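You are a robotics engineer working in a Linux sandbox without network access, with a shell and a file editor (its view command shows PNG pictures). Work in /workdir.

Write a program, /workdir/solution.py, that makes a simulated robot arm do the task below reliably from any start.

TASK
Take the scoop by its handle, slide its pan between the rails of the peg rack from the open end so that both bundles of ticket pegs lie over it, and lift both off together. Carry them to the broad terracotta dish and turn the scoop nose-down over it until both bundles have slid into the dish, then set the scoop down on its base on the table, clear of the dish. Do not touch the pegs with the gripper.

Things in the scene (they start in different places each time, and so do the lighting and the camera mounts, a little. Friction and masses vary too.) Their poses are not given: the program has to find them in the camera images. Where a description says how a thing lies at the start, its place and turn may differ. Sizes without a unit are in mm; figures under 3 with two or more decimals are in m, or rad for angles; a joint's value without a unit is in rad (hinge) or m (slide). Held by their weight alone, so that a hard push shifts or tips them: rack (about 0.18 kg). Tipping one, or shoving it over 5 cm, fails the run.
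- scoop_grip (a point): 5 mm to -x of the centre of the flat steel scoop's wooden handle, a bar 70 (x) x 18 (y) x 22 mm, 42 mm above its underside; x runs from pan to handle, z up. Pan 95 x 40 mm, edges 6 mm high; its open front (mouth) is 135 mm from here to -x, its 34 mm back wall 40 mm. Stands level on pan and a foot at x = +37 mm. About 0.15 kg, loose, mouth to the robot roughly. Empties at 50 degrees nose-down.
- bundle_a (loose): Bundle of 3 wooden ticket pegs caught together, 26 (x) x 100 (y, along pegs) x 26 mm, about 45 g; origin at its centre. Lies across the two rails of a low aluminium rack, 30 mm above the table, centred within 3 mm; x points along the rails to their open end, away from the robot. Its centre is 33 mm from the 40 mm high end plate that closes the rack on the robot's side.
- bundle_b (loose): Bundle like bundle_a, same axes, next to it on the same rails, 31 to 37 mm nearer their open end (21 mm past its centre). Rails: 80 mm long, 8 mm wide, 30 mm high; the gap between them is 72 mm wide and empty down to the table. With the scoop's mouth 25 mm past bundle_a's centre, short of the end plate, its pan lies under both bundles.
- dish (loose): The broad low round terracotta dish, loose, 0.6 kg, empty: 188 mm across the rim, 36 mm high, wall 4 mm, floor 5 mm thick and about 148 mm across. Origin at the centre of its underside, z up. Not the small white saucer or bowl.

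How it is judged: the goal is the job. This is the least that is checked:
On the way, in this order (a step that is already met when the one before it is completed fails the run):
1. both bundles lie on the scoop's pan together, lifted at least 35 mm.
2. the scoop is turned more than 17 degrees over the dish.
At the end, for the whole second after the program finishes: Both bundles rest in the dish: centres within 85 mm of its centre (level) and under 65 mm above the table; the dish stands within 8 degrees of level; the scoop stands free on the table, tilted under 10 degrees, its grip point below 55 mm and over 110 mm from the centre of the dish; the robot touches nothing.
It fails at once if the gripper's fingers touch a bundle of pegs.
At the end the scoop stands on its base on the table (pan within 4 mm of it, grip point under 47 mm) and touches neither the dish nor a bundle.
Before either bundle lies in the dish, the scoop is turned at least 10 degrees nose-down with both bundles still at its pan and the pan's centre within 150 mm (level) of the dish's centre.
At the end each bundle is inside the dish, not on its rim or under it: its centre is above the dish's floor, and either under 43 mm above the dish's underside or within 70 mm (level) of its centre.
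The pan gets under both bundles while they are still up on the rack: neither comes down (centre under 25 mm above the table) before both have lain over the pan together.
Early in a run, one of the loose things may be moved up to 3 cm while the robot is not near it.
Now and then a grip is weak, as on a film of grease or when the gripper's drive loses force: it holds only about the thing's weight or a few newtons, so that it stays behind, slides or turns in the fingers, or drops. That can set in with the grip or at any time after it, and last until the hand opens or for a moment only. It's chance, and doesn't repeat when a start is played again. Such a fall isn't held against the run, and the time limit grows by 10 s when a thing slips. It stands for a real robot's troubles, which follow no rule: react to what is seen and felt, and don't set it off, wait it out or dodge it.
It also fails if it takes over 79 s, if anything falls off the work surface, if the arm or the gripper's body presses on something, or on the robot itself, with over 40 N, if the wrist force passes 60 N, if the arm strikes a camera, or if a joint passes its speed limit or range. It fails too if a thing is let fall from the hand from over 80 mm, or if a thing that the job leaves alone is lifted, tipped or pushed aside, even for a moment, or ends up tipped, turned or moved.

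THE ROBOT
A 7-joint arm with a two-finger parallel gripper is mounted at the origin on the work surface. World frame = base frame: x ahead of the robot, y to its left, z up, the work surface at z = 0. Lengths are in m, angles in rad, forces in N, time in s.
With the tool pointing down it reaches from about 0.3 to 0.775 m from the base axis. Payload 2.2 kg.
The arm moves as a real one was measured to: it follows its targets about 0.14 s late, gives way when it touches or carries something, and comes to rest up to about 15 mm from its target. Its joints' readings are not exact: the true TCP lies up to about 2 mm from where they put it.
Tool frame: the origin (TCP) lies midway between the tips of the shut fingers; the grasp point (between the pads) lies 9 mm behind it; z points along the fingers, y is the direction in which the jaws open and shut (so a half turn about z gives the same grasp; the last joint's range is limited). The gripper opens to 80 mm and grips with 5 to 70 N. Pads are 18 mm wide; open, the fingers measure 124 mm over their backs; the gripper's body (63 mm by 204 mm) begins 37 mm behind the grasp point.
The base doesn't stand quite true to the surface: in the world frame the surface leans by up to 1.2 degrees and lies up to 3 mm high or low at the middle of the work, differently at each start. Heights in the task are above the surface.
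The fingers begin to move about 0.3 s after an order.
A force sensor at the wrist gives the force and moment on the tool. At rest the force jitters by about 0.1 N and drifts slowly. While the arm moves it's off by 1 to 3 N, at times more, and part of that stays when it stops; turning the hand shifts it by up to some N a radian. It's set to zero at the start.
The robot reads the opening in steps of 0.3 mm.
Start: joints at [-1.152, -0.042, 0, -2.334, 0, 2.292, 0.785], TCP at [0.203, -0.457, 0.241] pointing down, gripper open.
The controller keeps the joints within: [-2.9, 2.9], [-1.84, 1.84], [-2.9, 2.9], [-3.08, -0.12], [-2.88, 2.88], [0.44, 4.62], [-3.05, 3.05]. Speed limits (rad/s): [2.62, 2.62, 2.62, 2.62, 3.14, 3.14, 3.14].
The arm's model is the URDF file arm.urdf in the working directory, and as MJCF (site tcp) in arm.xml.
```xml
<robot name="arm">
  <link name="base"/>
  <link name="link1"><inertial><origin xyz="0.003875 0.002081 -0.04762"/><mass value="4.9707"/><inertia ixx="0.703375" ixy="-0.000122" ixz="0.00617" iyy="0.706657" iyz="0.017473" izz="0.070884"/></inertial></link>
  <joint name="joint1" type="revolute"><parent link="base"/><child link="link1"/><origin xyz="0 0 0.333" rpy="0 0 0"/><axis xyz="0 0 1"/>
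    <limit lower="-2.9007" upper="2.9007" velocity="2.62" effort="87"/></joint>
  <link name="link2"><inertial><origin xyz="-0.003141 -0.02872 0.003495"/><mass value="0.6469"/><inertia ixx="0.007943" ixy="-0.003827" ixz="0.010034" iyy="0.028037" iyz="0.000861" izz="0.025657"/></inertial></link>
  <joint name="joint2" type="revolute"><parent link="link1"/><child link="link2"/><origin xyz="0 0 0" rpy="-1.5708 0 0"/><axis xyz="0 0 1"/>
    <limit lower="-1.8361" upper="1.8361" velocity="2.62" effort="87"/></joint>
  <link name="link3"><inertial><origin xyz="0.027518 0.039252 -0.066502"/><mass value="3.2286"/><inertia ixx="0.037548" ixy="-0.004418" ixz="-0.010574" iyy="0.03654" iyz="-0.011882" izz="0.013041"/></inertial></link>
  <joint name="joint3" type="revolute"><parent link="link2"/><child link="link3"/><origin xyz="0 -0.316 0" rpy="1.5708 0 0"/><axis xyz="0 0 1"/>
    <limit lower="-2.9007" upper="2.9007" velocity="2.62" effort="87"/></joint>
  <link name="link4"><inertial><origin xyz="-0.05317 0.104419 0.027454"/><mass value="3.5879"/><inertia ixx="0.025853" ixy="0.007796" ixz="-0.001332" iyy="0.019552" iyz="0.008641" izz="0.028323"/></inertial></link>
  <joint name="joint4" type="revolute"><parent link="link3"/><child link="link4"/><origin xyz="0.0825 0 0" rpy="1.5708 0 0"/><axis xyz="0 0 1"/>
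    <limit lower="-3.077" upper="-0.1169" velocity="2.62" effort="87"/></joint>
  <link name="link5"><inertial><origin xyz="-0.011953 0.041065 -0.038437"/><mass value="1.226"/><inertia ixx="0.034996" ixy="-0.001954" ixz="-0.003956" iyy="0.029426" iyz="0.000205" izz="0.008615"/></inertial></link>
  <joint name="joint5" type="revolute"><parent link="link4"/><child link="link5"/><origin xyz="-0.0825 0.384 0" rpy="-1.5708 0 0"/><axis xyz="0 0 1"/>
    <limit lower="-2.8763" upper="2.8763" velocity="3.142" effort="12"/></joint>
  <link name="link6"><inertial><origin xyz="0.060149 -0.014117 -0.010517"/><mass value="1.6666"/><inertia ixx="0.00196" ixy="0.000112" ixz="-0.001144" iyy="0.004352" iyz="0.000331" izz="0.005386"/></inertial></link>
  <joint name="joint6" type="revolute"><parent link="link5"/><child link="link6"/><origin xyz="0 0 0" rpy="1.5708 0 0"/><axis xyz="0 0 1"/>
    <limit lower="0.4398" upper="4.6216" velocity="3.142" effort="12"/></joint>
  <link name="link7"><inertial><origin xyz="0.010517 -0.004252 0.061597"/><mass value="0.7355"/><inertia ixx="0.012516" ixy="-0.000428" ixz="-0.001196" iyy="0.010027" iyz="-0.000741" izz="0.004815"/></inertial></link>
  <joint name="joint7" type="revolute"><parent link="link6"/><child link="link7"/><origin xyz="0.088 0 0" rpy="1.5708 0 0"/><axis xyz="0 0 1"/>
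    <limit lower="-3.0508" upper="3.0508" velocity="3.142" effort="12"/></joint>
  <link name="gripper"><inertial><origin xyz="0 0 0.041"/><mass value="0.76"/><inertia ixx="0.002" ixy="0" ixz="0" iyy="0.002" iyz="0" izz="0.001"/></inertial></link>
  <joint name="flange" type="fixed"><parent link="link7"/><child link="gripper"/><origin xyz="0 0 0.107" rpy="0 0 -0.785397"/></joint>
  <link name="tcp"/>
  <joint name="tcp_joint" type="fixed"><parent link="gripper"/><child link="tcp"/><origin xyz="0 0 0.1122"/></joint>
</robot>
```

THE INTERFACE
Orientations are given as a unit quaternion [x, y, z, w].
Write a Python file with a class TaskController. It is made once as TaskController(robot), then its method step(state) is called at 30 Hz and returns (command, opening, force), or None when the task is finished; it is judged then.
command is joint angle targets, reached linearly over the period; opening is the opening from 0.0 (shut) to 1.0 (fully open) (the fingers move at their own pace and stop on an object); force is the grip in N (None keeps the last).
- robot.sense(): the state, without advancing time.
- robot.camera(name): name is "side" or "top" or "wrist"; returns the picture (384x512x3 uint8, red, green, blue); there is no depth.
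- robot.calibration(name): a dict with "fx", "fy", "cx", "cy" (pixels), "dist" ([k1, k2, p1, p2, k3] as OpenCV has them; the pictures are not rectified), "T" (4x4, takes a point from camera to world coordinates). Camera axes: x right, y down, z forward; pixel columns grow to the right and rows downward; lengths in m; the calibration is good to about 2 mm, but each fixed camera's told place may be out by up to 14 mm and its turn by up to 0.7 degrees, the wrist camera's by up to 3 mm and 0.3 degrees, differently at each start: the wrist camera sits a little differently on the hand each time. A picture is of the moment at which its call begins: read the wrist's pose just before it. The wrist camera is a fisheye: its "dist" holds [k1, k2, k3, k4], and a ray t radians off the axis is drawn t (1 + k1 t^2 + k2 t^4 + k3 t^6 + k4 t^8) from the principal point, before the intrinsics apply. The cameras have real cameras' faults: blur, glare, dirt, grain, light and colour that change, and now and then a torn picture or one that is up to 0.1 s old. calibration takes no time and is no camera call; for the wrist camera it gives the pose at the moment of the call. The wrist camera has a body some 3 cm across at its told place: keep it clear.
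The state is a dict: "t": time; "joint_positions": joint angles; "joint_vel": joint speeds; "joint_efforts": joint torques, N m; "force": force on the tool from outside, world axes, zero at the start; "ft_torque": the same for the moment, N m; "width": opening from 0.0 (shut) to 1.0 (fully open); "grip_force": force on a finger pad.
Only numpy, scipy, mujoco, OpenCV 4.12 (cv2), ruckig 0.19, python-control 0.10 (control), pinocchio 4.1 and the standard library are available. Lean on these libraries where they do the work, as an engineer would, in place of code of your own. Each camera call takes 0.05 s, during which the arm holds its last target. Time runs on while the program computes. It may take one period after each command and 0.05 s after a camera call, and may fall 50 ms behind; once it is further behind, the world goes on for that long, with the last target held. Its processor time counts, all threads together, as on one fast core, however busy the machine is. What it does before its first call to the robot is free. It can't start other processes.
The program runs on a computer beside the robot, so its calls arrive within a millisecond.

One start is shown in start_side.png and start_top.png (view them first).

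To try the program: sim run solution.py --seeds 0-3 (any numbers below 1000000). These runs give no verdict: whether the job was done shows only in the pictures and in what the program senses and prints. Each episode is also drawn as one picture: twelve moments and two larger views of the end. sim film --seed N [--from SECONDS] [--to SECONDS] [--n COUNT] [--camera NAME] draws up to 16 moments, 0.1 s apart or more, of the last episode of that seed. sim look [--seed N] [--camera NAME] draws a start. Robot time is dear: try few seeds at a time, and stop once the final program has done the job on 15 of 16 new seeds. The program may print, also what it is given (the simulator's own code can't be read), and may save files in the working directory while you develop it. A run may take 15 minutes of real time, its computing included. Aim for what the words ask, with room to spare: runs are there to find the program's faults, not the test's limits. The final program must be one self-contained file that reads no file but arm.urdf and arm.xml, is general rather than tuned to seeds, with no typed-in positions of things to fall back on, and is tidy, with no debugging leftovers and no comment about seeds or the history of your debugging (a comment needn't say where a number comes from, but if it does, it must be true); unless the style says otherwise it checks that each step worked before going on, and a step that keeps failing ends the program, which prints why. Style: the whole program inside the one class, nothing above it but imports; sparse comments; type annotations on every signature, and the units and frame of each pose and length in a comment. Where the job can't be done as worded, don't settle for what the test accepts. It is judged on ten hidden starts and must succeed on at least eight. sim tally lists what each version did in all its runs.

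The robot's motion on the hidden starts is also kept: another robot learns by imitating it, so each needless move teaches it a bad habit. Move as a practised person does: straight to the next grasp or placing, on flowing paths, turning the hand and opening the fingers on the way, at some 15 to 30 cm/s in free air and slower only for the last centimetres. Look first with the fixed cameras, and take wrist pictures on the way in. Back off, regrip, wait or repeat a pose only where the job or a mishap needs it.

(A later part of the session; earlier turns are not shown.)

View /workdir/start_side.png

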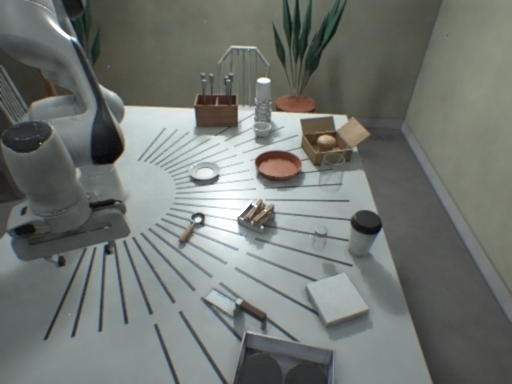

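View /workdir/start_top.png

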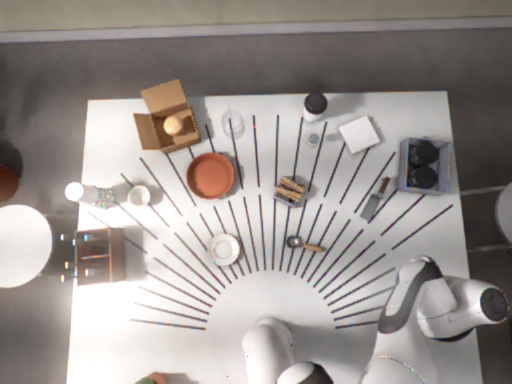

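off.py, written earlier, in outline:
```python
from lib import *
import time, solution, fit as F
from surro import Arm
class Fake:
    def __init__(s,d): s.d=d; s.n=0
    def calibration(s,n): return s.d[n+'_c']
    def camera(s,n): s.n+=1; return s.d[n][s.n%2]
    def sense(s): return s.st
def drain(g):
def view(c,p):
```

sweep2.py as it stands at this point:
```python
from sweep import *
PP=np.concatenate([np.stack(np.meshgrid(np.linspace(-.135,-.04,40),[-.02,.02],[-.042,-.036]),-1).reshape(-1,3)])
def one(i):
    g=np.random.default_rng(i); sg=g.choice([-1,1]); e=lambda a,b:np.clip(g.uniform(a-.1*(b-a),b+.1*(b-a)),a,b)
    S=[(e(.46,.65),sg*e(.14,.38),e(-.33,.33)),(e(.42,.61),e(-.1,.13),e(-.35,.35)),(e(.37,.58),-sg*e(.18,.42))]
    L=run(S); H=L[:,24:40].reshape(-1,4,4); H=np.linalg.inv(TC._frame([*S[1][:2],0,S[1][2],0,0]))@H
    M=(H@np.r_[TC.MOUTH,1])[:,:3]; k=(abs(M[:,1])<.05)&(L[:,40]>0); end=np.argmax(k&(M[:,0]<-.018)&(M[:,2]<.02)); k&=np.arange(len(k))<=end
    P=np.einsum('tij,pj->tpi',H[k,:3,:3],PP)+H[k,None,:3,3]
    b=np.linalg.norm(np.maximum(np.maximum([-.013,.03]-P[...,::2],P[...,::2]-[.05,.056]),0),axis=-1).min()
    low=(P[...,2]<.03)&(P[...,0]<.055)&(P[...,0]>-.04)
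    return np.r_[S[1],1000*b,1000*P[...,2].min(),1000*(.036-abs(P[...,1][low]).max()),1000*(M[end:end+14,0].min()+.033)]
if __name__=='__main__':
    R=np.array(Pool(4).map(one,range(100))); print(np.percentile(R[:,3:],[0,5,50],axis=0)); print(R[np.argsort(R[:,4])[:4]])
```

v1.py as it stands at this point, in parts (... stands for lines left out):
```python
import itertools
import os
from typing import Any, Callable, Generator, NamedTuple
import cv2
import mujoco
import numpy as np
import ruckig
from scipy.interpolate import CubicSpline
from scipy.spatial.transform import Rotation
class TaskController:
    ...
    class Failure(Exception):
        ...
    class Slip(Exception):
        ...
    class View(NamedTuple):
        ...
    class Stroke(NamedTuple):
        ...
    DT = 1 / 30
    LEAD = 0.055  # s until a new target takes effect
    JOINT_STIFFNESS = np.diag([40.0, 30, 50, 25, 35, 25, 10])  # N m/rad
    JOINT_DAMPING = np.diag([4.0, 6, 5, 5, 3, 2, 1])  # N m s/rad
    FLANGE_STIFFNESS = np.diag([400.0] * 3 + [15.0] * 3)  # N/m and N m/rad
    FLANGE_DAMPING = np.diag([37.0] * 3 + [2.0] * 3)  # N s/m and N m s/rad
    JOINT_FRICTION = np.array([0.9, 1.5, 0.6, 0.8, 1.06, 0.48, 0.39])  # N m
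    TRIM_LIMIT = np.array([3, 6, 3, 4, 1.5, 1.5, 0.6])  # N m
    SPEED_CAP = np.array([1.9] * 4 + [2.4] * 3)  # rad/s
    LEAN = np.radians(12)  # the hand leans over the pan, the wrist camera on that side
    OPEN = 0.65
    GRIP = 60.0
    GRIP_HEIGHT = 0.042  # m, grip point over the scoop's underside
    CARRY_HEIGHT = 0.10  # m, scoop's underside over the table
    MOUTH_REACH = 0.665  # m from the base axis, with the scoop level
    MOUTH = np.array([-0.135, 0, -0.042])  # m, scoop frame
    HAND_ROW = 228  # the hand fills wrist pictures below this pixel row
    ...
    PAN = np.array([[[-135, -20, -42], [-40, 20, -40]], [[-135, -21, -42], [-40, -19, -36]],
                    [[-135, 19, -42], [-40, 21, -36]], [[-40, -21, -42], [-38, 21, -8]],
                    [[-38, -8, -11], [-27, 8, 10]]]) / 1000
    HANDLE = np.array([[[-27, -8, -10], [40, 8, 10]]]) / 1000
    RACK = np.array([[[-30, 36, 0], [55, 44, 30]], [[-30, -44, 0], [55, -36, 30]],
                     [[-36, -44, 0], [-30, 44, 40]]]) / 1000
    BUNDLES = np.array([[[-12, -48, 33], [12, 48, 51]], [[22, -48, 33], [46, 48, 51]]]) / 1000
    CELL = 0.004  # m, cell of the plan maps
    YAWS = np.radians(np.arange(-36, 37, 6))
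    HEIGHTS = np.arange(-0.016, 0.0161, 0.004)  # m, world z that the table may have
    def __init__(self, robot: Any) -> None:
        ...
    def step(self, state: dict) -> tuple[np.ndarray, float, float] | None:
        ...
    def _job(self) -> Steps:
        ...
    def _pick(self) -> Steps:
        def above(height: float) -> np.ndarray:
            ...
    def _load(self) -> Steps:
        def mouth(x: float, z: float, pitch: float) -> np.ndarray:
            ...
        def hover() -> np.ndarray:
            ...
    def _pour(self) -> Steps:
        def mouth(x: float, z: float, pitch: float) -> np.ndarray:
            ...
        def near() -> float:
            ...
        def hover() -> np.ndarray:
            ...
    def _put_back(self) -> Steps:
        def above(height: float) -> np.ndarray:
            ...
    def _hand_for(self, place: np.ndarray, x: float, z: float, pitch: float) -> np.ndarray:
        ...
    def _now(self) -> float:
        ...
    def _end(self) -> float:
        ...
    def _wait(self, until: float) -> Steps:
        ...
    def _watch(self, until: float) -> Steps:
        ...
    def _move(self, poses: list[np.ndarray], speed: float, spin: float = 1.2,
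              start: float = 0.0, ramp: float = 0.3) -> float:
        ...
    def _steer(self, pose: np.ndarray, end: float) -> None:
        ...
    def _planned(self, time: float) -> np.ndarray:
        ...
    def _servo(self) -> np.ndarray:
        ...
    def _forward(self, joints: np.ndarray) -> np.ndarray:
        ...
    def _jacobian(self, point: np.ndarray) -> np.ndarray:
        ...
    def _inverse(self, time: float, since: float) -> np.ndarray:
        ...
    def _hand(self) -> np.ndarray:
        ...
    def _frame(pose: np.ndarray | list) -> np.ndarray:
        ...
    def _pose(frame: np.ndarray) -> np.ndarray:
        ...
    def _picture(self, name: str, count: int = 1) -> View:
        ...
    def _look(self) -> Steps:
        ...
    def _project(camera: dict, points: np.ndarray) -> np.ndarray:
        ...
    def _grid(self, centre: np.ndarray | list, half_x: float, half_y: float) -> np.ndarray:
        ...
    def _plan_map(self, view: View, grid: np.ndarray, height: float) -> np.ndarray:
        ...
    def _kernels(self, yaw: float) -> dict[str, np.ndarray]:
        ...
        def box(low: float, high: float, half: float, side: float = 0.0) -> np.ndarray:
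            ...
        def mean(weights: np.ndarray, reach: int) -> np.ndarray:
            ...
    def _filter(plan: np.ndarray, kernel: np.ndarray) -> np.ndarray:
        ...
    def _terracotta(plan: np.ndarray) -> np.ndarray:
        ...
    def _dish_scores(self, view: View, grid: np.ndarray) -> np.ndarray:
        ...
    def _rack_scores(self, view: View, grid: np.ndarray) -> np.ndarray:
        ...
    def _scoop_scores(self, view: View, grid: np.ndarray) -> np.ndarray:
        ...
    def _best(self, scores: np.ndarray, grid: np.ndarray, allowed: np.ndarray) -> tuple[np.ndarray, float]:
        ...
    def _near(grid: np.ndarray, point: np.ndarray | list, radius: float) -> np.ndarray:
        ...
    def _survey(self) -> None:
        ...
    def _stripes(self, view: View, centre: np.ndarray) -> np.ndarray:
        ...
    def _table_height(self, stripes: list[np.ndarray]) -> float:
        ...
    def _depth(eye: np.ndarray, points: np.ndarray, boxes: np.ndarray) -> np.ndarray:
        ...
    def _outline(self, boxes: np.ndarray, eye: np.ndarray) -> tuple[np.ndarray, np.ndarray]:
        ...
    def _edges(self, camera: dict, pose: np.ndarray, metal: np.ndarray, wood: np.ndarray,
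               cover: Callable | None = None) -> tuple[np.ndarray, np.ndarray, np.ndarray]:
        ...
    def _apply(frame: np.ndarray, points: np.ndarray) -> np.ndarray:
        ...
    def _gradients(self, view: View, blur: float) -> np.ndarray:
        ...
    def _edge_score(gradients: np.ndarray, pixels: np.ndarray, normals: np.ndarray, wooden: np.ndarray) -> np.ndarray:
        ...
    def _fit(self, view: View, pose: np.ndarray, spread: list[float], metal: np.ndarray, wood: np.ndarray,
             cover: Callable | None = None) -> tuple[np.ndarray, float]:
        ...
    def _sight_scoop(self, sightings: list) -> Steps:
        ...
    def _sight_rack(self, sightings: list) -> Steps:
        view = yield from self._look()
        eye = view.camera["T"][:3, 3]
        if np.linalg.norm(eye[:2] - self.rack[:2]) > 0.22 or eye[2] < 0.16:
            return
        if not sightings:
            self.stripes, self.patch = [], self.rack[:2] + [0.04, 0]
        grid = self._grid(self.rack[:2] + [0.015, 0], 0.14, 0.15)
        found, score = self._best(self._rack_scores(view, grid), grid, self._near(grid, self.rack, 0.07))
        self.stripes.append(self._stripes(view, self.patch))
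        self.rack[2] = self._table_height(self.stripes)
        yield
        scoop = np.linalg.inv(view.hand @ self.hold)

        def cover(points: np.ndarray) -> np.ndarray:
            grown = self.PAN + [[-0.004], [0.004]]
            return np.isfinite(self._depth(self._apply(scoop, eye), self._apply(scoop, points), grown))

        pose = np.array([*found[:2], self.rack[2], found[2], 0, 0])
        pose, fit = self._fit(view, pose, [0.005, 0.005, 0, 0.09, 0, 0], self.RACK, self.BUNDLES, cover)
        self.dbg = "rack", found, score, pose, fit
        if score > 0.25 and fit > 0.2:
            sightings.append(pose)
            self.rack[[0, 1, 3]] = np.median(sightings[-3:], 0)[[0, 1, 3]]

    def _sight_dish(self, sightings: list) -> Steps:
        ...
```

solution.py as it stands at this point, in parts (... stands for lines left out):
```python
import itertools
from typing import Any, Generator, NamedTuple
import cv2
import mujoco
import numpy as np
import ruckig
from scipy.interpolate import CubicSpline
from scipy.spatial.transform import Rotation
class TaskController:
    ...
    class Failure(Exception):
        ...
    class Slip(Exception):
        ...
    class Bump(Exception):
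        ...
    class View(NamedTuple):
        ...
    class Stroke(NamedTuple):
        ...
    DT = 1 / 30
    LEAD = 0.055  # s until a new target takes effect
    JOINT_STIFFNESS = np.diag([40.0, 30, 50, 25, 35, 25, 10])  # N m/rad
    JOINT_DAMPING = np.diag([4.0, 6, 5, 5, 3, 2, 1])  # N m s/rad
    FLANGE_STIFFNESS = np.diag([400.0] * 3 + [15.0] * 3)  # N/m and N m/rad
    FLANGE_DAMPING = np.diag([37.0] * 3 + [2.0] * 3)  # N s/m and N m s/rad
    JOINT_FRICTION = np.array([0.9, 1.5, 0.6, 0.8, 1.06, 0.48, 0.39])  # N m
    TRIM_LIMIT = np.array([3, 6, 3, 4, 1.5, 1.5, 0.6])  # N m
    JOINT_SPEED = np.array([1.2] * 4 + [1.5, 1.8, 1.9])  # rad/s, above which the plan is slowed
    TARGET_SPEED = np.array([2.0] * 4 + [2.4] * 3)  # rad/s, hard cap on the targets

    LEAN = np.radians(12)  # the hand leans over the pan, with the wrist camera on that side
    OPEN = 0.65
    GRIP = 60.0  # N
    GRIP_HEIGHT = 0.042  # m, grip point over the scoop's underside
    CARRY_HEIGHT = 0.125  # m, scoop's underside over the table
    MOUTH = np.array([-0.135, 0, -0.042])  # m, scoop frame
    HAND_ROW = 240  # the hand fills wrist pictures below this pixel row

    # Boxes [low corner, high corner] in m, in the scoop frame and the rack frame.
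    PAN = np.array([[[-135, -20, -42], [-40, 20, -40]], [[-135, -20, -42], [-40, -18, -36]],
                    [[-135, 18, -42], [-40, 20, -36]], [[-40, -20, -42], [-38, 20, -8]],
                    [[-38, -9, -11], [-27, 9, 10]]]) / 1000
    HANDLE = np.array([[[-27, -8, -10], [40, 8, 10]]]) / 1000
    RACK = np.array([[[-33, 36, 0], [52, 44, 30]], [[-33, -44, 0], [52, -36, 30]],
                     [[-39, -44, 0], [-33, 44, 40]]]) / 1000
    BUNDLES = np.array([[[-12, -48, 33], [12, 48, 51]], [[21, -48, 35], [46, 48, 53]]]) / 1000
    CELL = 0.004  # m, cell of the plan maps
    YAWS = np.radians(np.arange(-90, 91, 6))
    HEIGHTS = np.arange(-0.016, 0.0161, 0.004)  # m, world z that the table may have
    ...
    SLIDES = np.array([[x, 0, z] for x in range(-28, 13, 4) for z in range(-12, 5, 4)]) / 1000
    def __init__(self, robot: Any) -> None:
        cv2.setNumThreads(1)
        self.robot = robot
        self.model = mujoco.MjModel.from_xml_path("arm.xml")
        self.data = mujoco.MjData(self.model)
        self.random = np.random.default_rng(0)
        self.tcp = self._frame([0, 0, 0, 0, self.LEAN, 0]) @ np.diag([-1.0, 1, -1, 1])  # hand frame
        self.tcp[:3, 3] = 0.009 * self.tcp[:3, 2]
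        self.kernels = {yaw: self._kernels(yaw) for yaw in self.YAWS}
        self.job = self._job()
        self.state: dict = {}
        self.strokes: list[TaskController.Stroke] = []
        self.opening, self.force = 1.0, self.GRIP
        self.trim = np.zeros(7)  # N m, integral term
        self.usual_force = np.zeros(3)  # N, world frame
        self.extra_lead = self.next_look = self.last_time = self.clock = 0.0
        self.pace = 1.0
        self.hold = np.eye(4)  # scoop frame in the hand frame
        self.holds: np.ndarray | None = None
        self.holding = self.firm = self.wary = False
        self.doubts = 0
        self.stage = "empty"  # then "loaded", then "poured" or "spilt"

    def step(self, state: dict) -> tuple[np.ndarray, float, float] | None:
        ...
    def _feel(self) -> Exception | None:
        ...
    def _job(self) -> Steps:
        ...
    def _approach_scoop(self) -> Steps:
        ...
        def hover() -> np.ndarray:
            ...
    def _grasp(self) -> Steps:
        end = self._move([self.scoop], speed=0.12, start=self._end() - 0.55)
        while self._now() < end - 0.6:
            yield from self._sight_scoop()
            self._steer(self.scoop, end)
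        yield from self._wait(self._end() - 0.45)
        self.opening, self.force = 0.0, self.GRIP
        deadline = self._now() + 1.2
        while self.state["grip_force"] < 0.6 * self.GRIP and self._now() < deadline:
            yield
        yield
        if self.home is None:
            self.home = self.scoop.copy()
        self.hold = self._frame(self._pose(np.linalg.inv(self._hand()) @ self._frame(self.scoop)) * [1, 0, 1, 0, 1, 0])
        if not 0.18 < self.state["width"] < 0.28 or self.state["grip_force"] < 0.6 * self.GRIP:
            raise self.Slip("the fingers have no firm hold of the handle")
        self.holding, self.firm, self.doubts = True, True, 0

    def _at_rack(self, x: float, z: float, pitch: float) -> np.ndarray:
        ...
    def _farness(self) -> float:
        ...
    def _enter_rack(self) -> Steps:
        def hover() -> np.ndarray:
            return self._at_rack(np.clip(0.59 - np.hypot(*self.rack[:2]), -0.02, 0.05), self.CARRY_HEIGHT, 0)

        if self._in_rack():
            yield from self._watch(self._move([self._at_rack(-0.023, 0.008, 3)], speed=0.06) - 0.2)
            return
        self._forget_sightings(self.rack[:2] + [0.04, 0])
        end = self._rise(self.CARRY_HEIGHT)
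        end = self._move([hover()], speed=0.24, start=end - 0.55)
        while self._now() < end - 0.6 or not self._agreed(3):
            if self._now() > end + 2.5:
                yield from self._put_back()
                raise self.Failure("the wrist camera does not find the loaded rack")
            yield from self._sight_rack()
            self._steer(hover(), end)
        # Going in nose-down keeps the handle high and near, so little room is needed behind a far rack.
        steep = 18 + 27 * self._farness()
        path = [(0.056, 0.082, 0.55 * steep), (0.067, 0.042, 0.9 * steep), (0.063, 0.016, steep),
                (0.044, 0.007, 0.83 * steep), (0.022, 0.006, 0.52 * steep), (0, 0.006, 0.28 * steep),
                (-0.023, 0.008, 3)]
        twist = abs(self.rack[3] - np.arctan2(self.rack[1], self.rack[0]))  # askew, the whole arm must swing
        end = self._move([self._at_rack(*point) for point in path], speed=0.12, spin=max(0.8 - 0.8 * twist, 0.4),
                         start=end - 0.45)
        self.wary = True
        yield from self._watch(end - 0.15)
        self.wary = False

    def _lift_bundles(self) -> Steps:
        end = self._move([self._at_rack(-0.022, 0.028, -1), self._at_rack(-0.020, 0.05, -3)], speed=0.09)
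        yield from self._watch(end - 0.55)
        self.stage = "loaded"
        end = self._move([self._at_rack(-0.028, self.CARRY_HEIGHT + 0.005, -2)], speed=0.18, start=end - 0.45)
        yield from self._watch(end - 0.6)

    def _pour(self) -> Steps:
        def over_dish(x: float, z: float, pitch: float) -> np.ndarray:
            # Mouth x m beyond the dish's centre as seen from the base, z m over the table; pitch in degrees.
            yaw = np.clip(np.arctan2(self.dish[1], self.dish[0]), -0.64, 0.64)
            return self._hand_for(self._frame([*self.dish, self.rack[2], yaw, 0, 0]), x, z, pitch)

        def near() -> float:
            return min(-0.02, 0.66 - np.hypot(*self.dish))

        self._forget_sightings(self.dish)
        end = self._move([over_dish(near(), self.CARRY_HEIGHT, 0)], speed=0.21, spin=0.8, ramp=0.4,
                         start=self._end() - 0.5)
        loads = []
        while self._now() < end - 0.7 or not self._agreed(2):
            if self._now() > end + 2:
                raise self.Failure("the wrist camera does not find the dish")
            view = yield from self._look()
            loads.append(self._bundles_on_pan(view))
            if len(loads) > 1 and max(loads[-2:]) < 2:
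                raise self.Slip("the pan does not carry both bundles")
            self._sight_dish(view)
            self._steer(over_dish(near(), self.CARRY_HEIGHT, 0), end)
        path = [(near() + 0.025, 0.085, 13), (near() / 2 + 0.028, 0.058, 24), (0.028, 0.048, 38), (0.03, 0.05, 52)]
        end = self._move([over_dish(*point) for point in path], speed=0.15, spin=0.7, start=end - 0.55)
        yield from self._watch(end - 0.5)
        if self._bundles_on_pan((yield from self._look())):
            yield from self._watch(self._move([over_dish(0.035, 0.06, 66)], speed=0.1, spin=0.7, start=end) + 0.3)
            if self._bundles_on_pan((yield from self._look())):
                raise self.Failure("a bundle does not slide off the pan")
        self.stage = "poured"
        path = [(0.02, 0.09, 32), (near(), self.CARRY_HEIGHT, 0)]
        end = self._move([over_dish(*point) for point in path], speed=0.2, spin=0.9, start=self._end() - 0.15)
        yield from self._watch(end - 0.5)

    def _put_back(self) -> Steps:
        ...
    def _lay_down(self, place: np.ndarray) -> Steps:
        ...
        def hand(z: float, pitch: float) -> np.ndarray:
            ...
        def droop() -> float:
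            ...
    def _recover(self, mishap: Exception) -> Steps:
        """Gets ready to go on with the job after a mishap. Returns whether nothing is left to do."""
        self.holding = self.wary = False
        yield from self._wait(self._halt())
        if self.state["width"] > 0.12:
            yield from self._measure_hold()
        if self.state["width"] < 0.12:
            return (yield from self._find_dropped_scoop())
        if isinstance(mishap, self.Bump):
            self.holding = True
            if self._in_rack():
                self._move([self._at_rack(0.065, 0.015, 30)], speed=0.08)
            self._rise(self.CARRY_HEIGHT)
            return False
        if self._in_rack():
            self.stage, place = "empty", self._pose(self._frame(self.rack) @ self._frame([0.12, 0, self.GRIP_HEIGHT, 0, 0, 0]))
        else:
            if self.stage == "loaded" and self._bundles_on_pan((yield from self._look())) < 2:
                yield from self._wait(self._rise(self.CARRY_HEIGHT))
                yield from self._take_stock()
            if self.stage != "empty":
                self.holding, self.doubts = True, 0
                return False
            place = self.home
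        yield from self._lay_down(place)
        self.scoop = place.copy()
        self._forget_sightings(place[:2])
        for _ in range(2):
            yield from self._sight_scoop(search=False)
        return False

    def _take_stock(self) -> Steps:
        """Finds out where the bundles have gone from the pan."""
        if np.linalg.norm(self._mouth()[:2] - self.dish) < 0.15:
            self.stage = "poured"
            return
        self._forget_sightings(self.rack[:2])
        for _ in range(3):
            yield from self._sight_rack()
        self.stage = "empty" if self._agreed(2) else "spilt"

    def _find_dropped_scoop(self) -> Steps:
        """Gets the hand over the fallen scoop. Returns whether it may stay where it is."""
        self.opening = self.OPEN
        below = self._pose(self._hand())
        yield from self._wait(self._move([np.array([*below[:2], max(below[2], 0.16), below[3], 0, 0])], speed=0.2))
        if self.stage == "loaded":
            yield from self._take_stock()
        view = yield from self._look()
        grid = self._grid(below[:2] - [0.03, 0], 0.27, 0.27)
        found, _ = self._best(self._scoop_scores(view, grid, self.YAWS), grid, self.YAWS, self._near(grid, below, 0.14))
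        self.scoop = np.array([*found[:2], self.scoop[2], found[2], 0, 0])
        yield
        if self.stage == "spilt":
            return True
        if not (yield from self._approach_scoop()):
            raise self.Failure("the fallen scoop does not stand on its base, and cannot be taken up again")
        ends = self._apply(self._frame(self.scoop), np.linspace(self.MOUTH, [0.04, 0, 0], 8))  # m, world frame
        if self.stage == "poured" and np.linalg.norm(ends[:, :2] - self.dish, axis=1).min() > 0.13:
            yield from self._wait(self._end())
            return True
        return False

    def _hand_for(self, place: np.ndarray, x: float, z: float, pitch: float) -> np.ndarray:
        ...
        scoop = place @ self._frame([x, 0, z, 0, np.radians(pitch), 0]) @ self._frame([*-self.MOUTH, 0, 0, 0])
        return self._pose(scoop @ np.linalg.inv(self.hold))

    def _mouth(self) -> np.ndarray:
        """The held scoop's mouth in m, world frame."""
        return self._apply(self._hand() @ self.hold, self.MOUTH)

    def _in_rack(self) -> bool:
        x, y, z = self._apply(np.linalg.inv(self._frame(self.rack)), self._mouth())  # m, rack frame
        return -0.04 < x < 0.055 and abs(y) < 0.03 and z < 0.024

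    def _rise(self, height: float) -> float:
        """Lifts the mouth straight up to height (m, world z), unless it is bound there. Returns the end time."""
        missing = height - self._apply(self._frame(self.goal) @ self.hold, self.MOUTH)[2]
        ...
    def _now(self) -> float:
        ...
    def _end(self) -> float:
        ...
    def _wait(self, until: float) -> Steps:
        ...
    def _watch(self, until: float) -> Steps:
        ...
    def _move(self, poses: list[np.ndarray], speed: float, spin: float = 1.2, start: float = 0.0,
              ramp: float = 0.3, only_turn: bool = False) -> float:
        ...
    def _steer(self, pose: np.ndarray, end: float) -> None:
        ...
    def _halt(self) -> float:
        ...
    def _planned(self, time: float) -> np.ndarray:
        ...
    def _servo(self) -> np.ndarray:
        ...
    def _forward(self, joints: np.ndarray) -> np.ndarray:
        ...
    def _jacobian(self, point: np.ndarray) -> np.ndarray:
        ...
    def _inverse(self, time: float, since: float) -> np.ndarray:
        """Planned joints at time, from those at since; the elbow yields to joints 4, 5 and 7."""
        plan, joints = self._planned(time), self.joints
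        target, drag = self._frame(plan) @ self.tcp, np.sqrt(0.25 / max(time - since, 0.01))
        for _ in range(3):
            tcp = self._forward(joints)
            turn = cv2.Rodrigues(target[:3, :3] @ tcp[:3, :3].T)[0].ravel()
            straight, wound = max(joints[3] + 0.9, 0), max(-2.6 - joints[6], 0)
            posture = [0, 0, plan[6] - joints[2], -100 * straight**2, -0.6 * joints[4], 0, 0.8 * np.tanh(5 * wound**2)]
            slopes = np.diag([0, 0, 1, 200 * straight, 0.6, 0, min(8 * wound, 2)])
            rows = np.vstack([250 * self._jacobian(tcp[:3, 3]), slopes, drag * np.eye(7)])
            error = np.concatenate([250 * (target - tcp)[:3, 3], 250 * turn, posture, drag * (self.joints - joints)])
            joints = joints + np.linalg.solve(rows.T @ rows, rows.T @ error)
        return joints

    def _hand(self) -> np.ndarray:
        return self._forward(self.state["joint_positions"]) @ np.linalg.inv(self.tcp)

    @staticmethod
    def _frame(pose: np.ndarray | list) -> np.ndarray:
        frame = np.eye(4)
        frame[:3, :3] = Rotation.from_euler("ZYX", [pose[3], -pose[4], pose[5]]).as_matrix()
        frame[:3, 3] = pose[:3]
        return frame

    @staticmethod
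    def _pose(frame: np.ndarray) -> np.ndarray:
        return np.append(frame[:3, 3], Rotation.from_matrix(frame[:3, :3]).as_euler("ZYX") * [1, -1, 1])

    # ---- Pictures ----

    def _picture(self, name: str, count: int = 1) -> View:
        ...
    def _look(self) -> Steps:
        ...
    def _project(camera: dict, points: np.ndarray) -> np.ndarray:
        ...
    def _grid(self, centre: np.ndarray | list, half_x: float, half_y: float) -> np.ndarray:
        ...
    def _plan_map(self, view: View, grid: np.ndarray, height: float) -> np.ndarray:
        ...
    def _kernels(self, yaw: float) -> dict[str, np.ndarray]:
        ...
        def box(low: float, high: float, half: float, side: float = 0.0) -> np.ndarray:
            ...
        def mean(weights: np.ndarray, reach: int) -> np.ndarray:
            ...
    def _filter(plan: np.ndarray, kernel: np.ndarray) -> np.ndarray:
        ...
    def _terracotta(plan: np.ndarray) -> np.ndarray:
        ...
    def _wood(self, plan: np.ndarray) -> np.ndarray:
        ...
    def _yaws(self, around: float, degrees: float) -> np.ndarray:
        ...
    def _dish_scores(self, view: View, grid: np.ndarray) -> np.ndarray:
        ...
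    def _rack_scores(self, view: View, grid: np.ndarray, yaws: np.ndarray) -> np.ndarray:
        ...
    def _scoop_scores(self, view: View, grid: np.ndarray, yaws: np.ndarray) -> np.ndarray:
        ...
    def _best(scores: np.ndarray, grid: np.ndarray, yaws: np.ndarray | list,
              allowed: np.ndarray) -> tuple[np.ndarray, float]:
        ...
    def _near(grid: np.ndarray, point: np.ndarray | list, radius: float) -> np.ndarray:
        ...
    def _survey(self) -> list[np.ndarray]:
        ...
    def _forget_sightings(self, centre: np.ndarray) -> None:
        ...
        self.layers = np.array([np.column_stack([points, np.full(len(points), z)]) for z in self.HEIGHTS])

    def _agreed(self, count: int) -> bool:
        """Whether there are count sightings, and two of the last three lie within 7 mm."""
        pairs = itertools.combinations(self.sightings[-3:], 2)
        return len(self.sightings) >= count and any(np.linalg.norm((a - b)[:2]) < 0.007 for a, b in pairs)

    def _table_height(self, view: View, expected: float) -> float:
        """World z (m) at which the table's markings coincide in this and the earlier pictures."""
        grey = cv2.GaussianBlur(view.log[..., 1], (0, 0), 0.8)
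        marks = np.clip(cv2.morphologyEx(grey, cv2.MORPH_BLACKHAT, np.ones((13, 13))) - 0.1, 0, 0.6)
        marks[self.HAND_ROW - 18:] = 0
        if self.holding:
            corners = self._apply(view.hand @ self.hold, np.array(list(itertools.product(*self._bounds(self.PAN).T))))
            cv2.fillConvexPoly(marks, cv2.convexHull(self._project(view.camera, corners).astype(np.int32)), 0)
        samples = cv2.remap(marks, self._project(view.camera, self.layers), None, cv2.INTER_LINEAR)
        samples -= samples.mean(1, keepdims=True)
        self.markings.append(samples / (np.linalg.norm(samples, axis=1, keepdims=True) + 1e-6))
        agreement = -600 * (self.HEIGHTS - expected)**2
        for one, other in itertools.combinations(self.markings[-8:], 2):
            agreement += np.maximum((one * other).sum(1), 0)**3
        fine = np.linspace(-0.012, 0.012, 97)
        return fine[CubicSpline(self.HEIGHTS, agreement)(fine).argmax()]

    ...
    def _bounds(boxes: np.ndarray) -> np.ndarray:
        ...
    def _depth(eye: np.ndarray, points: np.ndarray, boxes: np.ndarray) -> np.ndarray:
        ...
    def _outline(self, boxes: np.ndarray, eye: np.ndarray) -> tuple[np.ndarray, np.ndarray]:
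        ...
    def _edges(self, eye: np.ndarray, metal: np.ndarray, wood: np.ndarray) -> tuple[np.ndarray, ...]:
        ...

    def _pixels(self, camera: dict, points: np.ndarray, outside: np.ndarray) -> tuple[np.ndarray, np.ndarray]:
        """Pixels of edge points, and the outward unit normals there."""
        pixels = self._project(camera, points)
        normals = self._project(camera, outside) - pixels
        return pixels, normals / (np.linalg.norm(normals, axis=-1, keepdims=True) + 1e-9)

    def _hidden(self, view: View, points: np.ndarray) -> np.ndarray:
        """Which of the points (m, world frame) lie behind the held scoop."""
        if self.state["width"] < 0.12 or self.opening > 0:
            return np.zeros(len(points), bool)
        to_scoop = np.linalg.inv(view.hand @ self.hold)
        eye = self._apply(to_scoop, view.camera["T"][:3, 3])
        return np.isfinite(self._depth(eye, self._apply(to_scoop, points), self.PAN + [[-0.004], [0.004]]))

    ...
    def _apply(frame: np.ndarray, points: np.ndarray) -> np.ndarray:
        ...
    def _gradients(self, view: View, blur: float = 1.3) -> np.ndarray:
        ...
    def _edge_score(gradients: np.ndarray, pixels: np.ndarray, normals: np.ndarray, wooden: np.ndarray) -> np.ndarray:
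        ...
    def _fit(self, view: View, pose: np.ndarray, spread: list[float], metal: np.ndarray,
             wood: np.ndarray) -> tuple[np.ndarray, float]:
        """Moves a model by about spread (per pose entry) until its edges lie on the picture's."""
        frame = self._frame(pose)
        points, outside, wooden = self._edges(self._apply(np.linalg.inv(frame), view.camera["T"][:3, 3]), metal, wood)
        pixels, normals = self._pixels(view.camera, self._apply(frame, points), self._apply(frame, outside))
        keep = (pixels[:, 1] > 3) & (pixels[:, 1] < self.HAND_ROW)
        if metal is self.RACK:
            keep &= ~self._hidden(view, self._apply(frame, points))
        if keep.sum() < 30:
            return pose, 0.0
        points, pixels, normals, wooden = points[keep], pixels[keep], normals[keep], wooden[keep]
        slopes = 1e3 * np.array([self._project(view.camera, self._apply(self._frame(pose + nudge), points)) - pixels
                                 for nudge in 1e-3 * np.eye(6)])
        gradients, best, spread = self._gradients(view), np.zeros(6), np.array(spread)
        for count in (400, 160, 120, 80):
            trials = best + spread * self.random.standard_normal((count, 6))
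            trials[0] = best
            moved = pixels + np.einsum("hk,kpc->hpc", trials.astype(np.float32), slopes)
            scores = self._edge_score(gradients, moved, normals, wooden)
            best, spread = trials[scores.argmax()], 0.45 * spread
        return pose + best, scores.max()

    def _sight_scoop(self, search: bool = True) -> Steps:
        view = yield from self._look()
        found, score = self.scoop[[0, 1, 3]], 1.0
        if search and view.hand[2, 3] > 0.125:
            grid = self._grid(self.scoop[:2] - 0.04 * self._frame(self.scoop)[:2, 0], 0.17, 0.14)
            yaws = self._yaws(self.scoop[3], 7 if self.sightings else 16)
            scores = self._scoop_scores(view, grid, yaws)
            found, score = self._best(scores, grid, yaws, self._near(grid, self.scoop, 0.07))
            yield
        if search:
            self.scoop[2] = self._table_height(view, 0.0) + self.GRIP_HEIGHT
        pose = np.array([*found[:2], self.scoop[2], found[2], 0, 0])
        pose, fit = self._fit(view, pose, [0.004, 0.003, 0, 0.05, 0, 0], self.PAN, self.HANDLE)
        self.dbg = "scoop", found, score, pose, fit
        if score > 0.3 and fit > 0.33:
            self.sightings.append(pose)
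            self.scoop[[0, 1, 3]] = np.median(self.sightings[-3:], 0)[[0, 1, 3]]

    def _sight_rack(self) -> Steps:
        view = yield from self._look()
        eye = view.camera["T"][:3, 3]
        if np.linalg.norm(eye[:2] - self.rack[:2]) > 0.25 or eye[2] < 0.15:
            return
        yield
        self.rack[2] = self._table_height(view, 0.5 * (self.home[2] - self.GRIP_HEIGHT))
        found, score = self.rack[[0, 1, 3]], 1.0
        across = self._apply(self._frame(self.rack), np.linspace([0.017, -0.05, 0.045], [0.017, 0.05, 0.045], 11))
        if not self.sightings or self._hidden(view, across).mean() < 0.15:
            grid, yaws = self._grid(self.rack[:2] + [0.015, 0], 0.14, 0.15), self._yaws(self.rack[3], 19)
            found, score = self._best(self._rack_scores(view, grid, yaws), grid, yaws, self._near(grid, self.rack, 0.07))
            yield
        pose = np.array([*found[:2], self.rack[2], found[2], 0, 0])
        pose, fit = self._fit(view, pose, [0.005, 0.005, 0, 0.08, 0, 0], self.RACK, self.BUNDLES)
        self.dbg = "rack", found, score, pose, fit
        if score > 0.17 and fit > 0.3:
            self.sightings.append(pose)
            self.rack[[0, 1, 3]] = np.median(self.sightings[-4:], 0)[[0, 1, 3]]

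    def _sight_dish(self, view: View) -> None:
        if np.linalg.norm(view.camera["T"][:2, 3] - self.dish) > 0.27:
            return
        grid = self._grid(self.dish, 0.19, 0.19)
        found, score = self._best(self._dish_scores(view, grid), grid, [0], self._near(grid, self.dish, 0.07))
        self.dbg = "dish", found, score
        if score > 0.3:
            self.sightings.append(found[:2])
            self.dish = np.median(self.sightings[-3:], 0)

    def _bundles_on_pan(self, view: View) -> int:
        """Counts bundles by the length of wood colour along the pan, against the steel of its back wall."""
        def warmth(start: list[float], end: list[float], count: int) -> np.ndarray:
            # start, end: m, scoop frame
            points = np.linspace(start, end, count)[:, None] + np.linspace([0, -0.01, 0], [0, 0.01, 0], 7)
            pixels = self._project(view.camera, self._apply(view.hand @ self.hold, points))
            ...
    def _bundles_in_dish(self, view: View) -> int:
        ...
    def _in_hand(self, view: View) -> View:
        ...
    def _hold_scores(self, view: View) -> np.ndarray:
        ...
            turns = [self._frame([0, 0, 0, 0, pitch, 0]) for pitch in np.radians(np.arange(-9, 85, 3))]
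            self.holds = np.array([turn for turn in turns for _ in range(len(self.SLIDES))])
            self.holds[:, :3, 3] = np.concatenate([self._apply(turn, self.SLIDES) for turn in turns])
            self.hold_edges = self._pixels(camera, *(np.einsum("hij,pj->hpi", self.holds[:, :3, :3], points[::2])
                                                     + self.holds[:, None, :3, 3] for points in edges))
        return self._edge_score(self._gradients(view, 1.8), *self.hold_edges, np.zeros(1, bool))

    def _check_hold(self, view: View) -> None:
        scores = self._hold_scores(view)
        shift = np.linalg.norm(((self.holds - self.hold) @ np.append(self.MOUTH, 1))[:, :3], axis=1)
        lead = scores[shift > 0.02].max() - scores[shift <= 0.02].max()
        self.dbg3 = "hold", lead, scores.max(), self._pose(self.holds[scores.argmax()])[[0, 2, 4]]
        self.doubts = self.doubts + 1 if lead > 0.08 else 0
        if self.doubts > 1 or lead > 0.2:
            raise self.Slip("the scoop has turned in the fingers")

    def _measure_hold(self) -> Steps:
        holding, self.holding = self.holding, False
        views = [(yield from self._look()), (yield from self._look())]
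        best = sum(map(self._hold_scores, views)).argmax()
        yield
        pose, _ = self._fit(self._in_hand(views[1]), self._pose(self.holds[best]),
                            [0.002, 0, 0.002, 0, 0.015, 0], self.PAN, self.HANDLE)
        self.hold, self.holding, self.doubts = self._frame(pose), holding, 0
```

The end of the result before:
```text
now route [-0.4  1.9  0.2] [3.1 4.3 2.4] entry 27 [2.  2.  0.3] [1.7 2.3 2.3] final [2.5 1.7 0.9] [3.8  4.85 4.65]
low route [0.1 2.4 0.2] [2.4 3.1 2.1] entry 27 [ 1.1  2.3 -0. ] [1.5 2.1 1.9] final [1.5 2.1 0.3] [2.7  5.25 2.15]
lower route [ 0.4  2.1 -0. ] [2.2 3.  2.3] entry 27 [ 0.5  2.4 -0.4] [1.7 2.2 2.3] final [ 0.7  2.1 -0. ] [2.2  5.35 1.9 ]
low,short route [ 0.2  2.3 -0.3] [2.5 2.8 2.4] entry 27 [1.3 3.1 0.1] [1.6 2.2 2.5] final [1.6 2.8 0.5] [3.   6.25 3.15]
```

```bash
cd /workdir; python - <<'E'
s=open('solution.py').read()
def rep(a,b):
    global s
    assert a in s,a
    s=s.replace(a,b)
def between(a,b,new):
    global s
    i=s.index(a); j=s.index(b,i); s=s[:i]+new+s[j:]
between("    RACK = np","    CELL =",'''    RACK = np.array([[[-33, 36, 0], [52, 44, 26]], [[-33, -44, 0], [52, -36, 26]],
                     [[-39, -44, 0], [-33, 44, 36]]]) / 1000
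    BUNDLES = np.array([[[-12, -47, 30], [12, 49, 45]], [[21, -47, 32], [46, 49, 47]]]) / 1000

''')
rep("    # Boxes [low corner, high corner] in m, in the scoop frame and the rack frame.\n","    # Outlines as boxes [low corner, high corner] in m, in the scoop frame and the rack frame.\n    # They are a little slimmer than the things, whose edges are rounded.\n")
between("        path = [(0.056","    def _lift_bundles",'''        path = [(0.056, 0.082, 0.55 * steep), (0.068, 0.042, 0.9 * steep), (0.064, 0.015, steep),
                (0.045, 0.005, 0.82 * steep), (0.022, 0.004, 0.5 * steep), (0, 0.005, 0.27 * steep), self.UNDER]
        twist = abs(self.rack[3] - np.arctan2(self.rack[1], self.rack[0]))  # askew, the whole arm must swing
        end = self._move([self._at_rack(*point) for point in path], speed=0.12, spin=max(0.8 - 0.8 * twist, 0.4),
                         start=end - 0.45)
        self.wary = True
        while self._mouth()[2] > 0.085 and self._pose(self._hand())[4] < 0.3:
            yield from self._sight_rack()
            self._steer(self._at_rack(*self.UNDER), self._now() + 0.7)
        yield from self._watch(end - 0.15)
        self.wary = False

''')
rep("self._at_rack(-0.023, 0.008, 3)]","self._at_rack(*self.UNDER)]")
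rep("    HAND_ROW =","    UNDER = (-0.023, 0.008, 3)  # mouth's x and z (m, rack frame) and pitch (degrees) under the bundles\n    HAND_ROW =")
rep("        self.rack[2] = self._table_height(view, 0.5 * (self.home[2] - self.GRIP_HEIGHT))\n","        self.rack[2] = np.clip(0.7 * self._table_height(view), -0.005, 0.005)  # near the middle of the work\n")
rep("self._table_height(view, 0.0)","self._table_height(view)")
rep("view: View, expected: float)","view: View)")
rep("-600 * (self.HEIGHTS - expected)**2","-600 * self.HEIGHTS**2")
rep("(near() + 0.025, 0.085, 13), (near() / 2 + 0.028, 0.058, 24), (0.028, 0.048, 38), (0.03, 0.05, 52)]","(near() + 0.036, 0.083, 13), (near() / 3 + 0.04, 0.057, 24), (0.038, 0.048, 38), (0.04, 0.05, 52)]")
rep("over_dish(0.035, 0.06, 66)","over_dish(0.04, 0.06, 64)")
rep("path = [(0.02, 0.09, 32)","path = [(0.026, 0.09, 32)")
between("    def _hidden","    @staticmethod\n    def _apply",'''    def _hidden(self, view: View, points: np.ndarray, frame: np.ndarray, boxes: np.ndarray) -> np.ndarray:
        """Which of the points (m, world frame) lie behind the boxes that are placed at frame."""
        eye, points = (self._apply(np.linalg.inv(frame), p) for p in (view.camera["T"][:3, 3], points))
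        return self._depth(eye, points, boxes + [[-0.004], [0.004]]) < 1

''')
rep('''             wood: np.ndarray) -> tuple[np.ndarray, float]:''','''             wood: np.ndarray, cover: tuple | None = None) -> tuple[np.ndarray, float]:''')
rep('''        if metal is self.RACK:
            keep &= ~self._hidden(view, self._apply(frame, points))''','''        if cover:
            keep &= ~self._hidden(view, self._apply(frame, points), *cover)''')
rep("[0.004, 0.003, 0, 0.05, 0, 0], self.PAN, self.HANDLE)","[0.004, 0.003, 0, 0.05, 0, 0], self.PAN, self.HANDLE,\n                              (self._frame(self.rack), self.BUNDLES))")
rep("        if not self.sightings or self._hidden(view, across).mean() < 0.15:","        cover = (view.hand @ self.hold, self.PAN) if self.opening == 0 else None\n        if not (self.sightings and cover) or self._hidden(view, across, *cover).mean() < 0.15:")
rep("self.RACK, self.BUNDLES)\n        self.dbg","self.RACK, self.BUNDLES, cover)\n        self.dbg")
rep('''        below = self._pose(self._hand())
''','''        below = self._pose(self._hand())
        if below[2] < 0.09 and self.stage != "poured" and (self._in_rack() or self.stage == "empty"):
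            # From this low it has hardly moved.
            if self._in_rack():
                self.stage = "empty"
            self.scoop[[0, 1, 3]] = below[[0, 1, 3]]
            self._forget_sightings(below[:2])
            while self.state["width"] < 0.3 and len(self.sightings) < 3:
                yield from self._sight_scoop(search=False, least=0.45)
            if self._agreed(2):
                return False
''')
rep("search: bool = True)","search: bool = True, least: float = 0.33)")
rep("fit > 0.33:","fit > least:")
rep('''        if below[2] < 0.09 and self.stage != "poured" and (self._in_rack() or self.stage == "empty"):
            # From this low it has hardly moved.
            if self._in_rack():
                self.stage = "empty"
''','''        if self.stage == "loaded" and self._in_rack(0.045):
            self.stage = "empty"
        if self.stage == "empty" and below[2] < 0.095:
            # From this low it has hardly moved.
''')
rep('''            while self.state["width"] < 0.3 and len(self.sightings) < 3:
''','''            for _ in range(3):
''')
rep('''    def _in_rack(self) -> bool:
''','''    def _in_rack(self, height: float = 0.024) -> bool:
        """Whether the mouth is between the rails and less than height (m) over the table."""
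''')
rep("and z < 0.024","and z < height")
between("    def _check_hold","    def _measure_hold",'''    def _mouth_has_moved(self, view: View) -> bool:
        """Whether the empty pan's front edge has left the pixel row it had at the start of this grip."""
        edge = self._apply(view.hand @ self.hold, self.MOUTH + np.linspace([0, -0.015, 0.002], [0, 0.015, 0.002], 12))
        rows = np.arange(-8, 36)
        pixels = self._project(view.camera, edge) + np.float32(rows[:, None, None] * [0, 1])
        slopes = cv2.remap(self._gradients(view), pixels, None, cv2.INTER_LINEAR)[..., 1::2]
        strength = np.abs(np.median(slopes, 1)).max(1)
        if self.mouth_row is None:
            self.mouth_row = rows[np.where(np.abs(rows) <= 5, strength, 0).argmax()]
        offset = rows - self.mouth_row
        self.dbg2 = "lip", strength[np.abs(offset) <= 2].max(), strength[offset > 4].max(), offset[strength.argmax()]
        return strength[offset > 4].max() > 0.03 + 3 * strength[np.abs(offset) <= 2].max()

    def _check_hold(self, view: View) -> None:
        scores = self._hold_scores(view)
        shift = np.linalg.norm(((self.holds - self.hold) @ np.append(self.MOUTH, 1))[:, :3], axis=1)  # m
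        lead = scores[shift > 0.02].max() - scores[shift <= 0.02].max()
        self.dbg3 = "hold", lead, scores.max(), self._pose(self.holds[scores.argmax()])[[0, 2, 4]]
        sagged = self.stage == "empty" and not self._in_rack(0.05) and self._mouth_has_moved(view)
        self.doubts = self.doubts[-2:] + [sagged or lead > 0.1]
        if sum(self.doubts) > 1 or lead > 0.2:
            raise self.Slip("the scoop has turned in the fingers")

''')
rep("        self.doubts = 0\n","        self.doubts: list[bool] = []\n        self.mouth_row: int | None = None\n")
rep("self.holding, self.firm, self.doubts = True, True, 0","self.holding, self.firm, self.doubts, self.mouth_row = True, True, [], None")
rep("self.holding, self.doubts = True, 0","self.holding = True")
rep("self.hold, self.holding, self.doubts = self._frame(pose), holding, 0","self.hold, self.holding, self.doubts, self.mouth_row = self._frame(pose), holding, [], None")
open('solution.py','w').write(s)
E
cat > off3.py <<'E'
from off import *
for f in sorted(glob.glob('data/r_*')):
    d=pickle.load(open(f,'rb')); c=TC(None); c.rack=d['rack']; out=[]
    for p in d['pics']:
        if p[3]!='wrist' or p[2]['width']>.3: c.mouth_row=None; continue
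        if '_pour' in p[4] or '_recover' in p[4]: break
        v=view(c,p); c.hold=p[5]
        if c._in_rack(.05): continue
        r=c._mouth_has_moved(v); out.append(f"{'!!' if r else ''}{p[2]['t']:.1f}:{c.dbg2[1]*100:.0f}/{c.dbg2[2]*100:.0f}@{c.dbg2[3]}")
    print(f[-8:],*out)
E
python off3.py; sed -i 's/low=(P/if end==0 or (abs(S[0][1]-S[1][1])<.13): return np.r_[S[1],9,9,9,9]\n    low=(P/' sweep2.py;  OMP_NUM_THREADS=1 python sweep2.py
```

```text
8127.pkl 5.8:14/1@0 6.1:11/1@0 6.3:15/1@0 6.6:17/1@0 6.8:15/1@0 7.1:13/1@0 7.3:11/1@0 7.6:9/1@-1 7.8:9/1@-4 8.1:10/1@-1 8.3:8/2@0 8.6:7/1@-4 8.8:10/1@0
7134.pkl 5.0:9/1@0 5.2:5/1@-3 5.5:17/2@0 5.7:23/2@1 6.0:23/2@1 6.2:24/3@1 6.5:23/2@1 6.7:23/2@1 7.0:19/2@0 7.2:18/3@1 7.5:9/2@0 7.7:7/2@-6 8.0:6/2@2 8.2:9/3@1 8.5:4/1@-5 8.7:6/2@0
2871.pkl 5.4:4/1@0 5.7:4/2@-2 5.9:6/1@0 6.2:4/1@0 6.4:5/1@1 6.7:4/1@1 6.9:4/1@1 7.2:5/1@0 7.4:9/3@1 7.7:14/2@1 7.9:9/3@1 8.2:5/2@-3 8.4:5/3@-1
8914.pkl 5.3:7/0@0 5.6:4/0@-3 5.8:7/1@1 6.1:12/1@1 6.3:14/1@1 6.6:15/2@1 6.8:14/2@0 7.1:4/2@-1 7.3:16/3@1 7.6:15/3@-7 7.8:8/2@-3 8.1:11/3@1 8.3:4/2@-4
2626.pkl 5.3:3/2@0 5.6:6/2@-2 5.8:7/4@3 6.1:20/11@3 6.3:18/11@3 6.6:11/6@2 6.8:7/3@2 7.1:6/2@2 7.3:9/4@-1 7.6:9/4@2 7.8:21/5@2 8.1:9/5@2 8.3:5/1@2 8.6:7/4@3
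2736.pkl 5.0:11/1@0 5.2:9/1@-3 5.5:10/1@0 5.7:12/1@0 6.0:12/1@0 6.2:11/2@0 6.5:11/1@0 6.7:13/2@0 7.0:14/1@-2 7.2:8/2@-9 7.5:10/2@-6 7.7:7/1@0 8.0:20/1@0 8.2:17/2@0
9244.pkl 5.0:11/1@0 8.9:11/2@0 9.1:9/1@-4 9.4:11/1@-1 9.6:12/1@0 9.9:13/1@0 10.1:12/2@0 10.4:12/1@0 10.6:13/2@-1 10.9:12/2@-1 11.1:6/2@-1 11.4:7/1@0 11.6:10/2@-1 11.9:16/1@0 12.1:21/1@0 12.4:20/2@0
8602.pkl 4.8:9/0@0 5.0:7/1@0 5.3:10/0@0 5.5:5/0@-1 5.8:9/1@0 !!6.0:0/8@8 6.3:14/19@7 6.5:20/32@7 !!6.8:2/11@-7 7.0:10/13@8 !!7.3:4/17@-6 !!7.5:1/20@9 7.8:10/11@3 8.1:7/8@29
[[ 5.439   1.7622  9.      8.7957]
 [ 5.5887  2.4888  9.      9.    ]
 [ 9.      3.3839 12.8167  9.818 ]]
[[ 0.42    0.1137 -0.35   11.9522  1.7622 13.6068 10.3331]
 [ 0.5591  0.13    0.0115  6.1771  2.1431 14.2911  9.1555]
 [ 0.5265  0.13   -0.0856  7.7894  2.3175 12.672   9.6596]
 [ 0.5643  0.1296  0.3027  5.7958  2.3751 11.5273  9.6892]]
```

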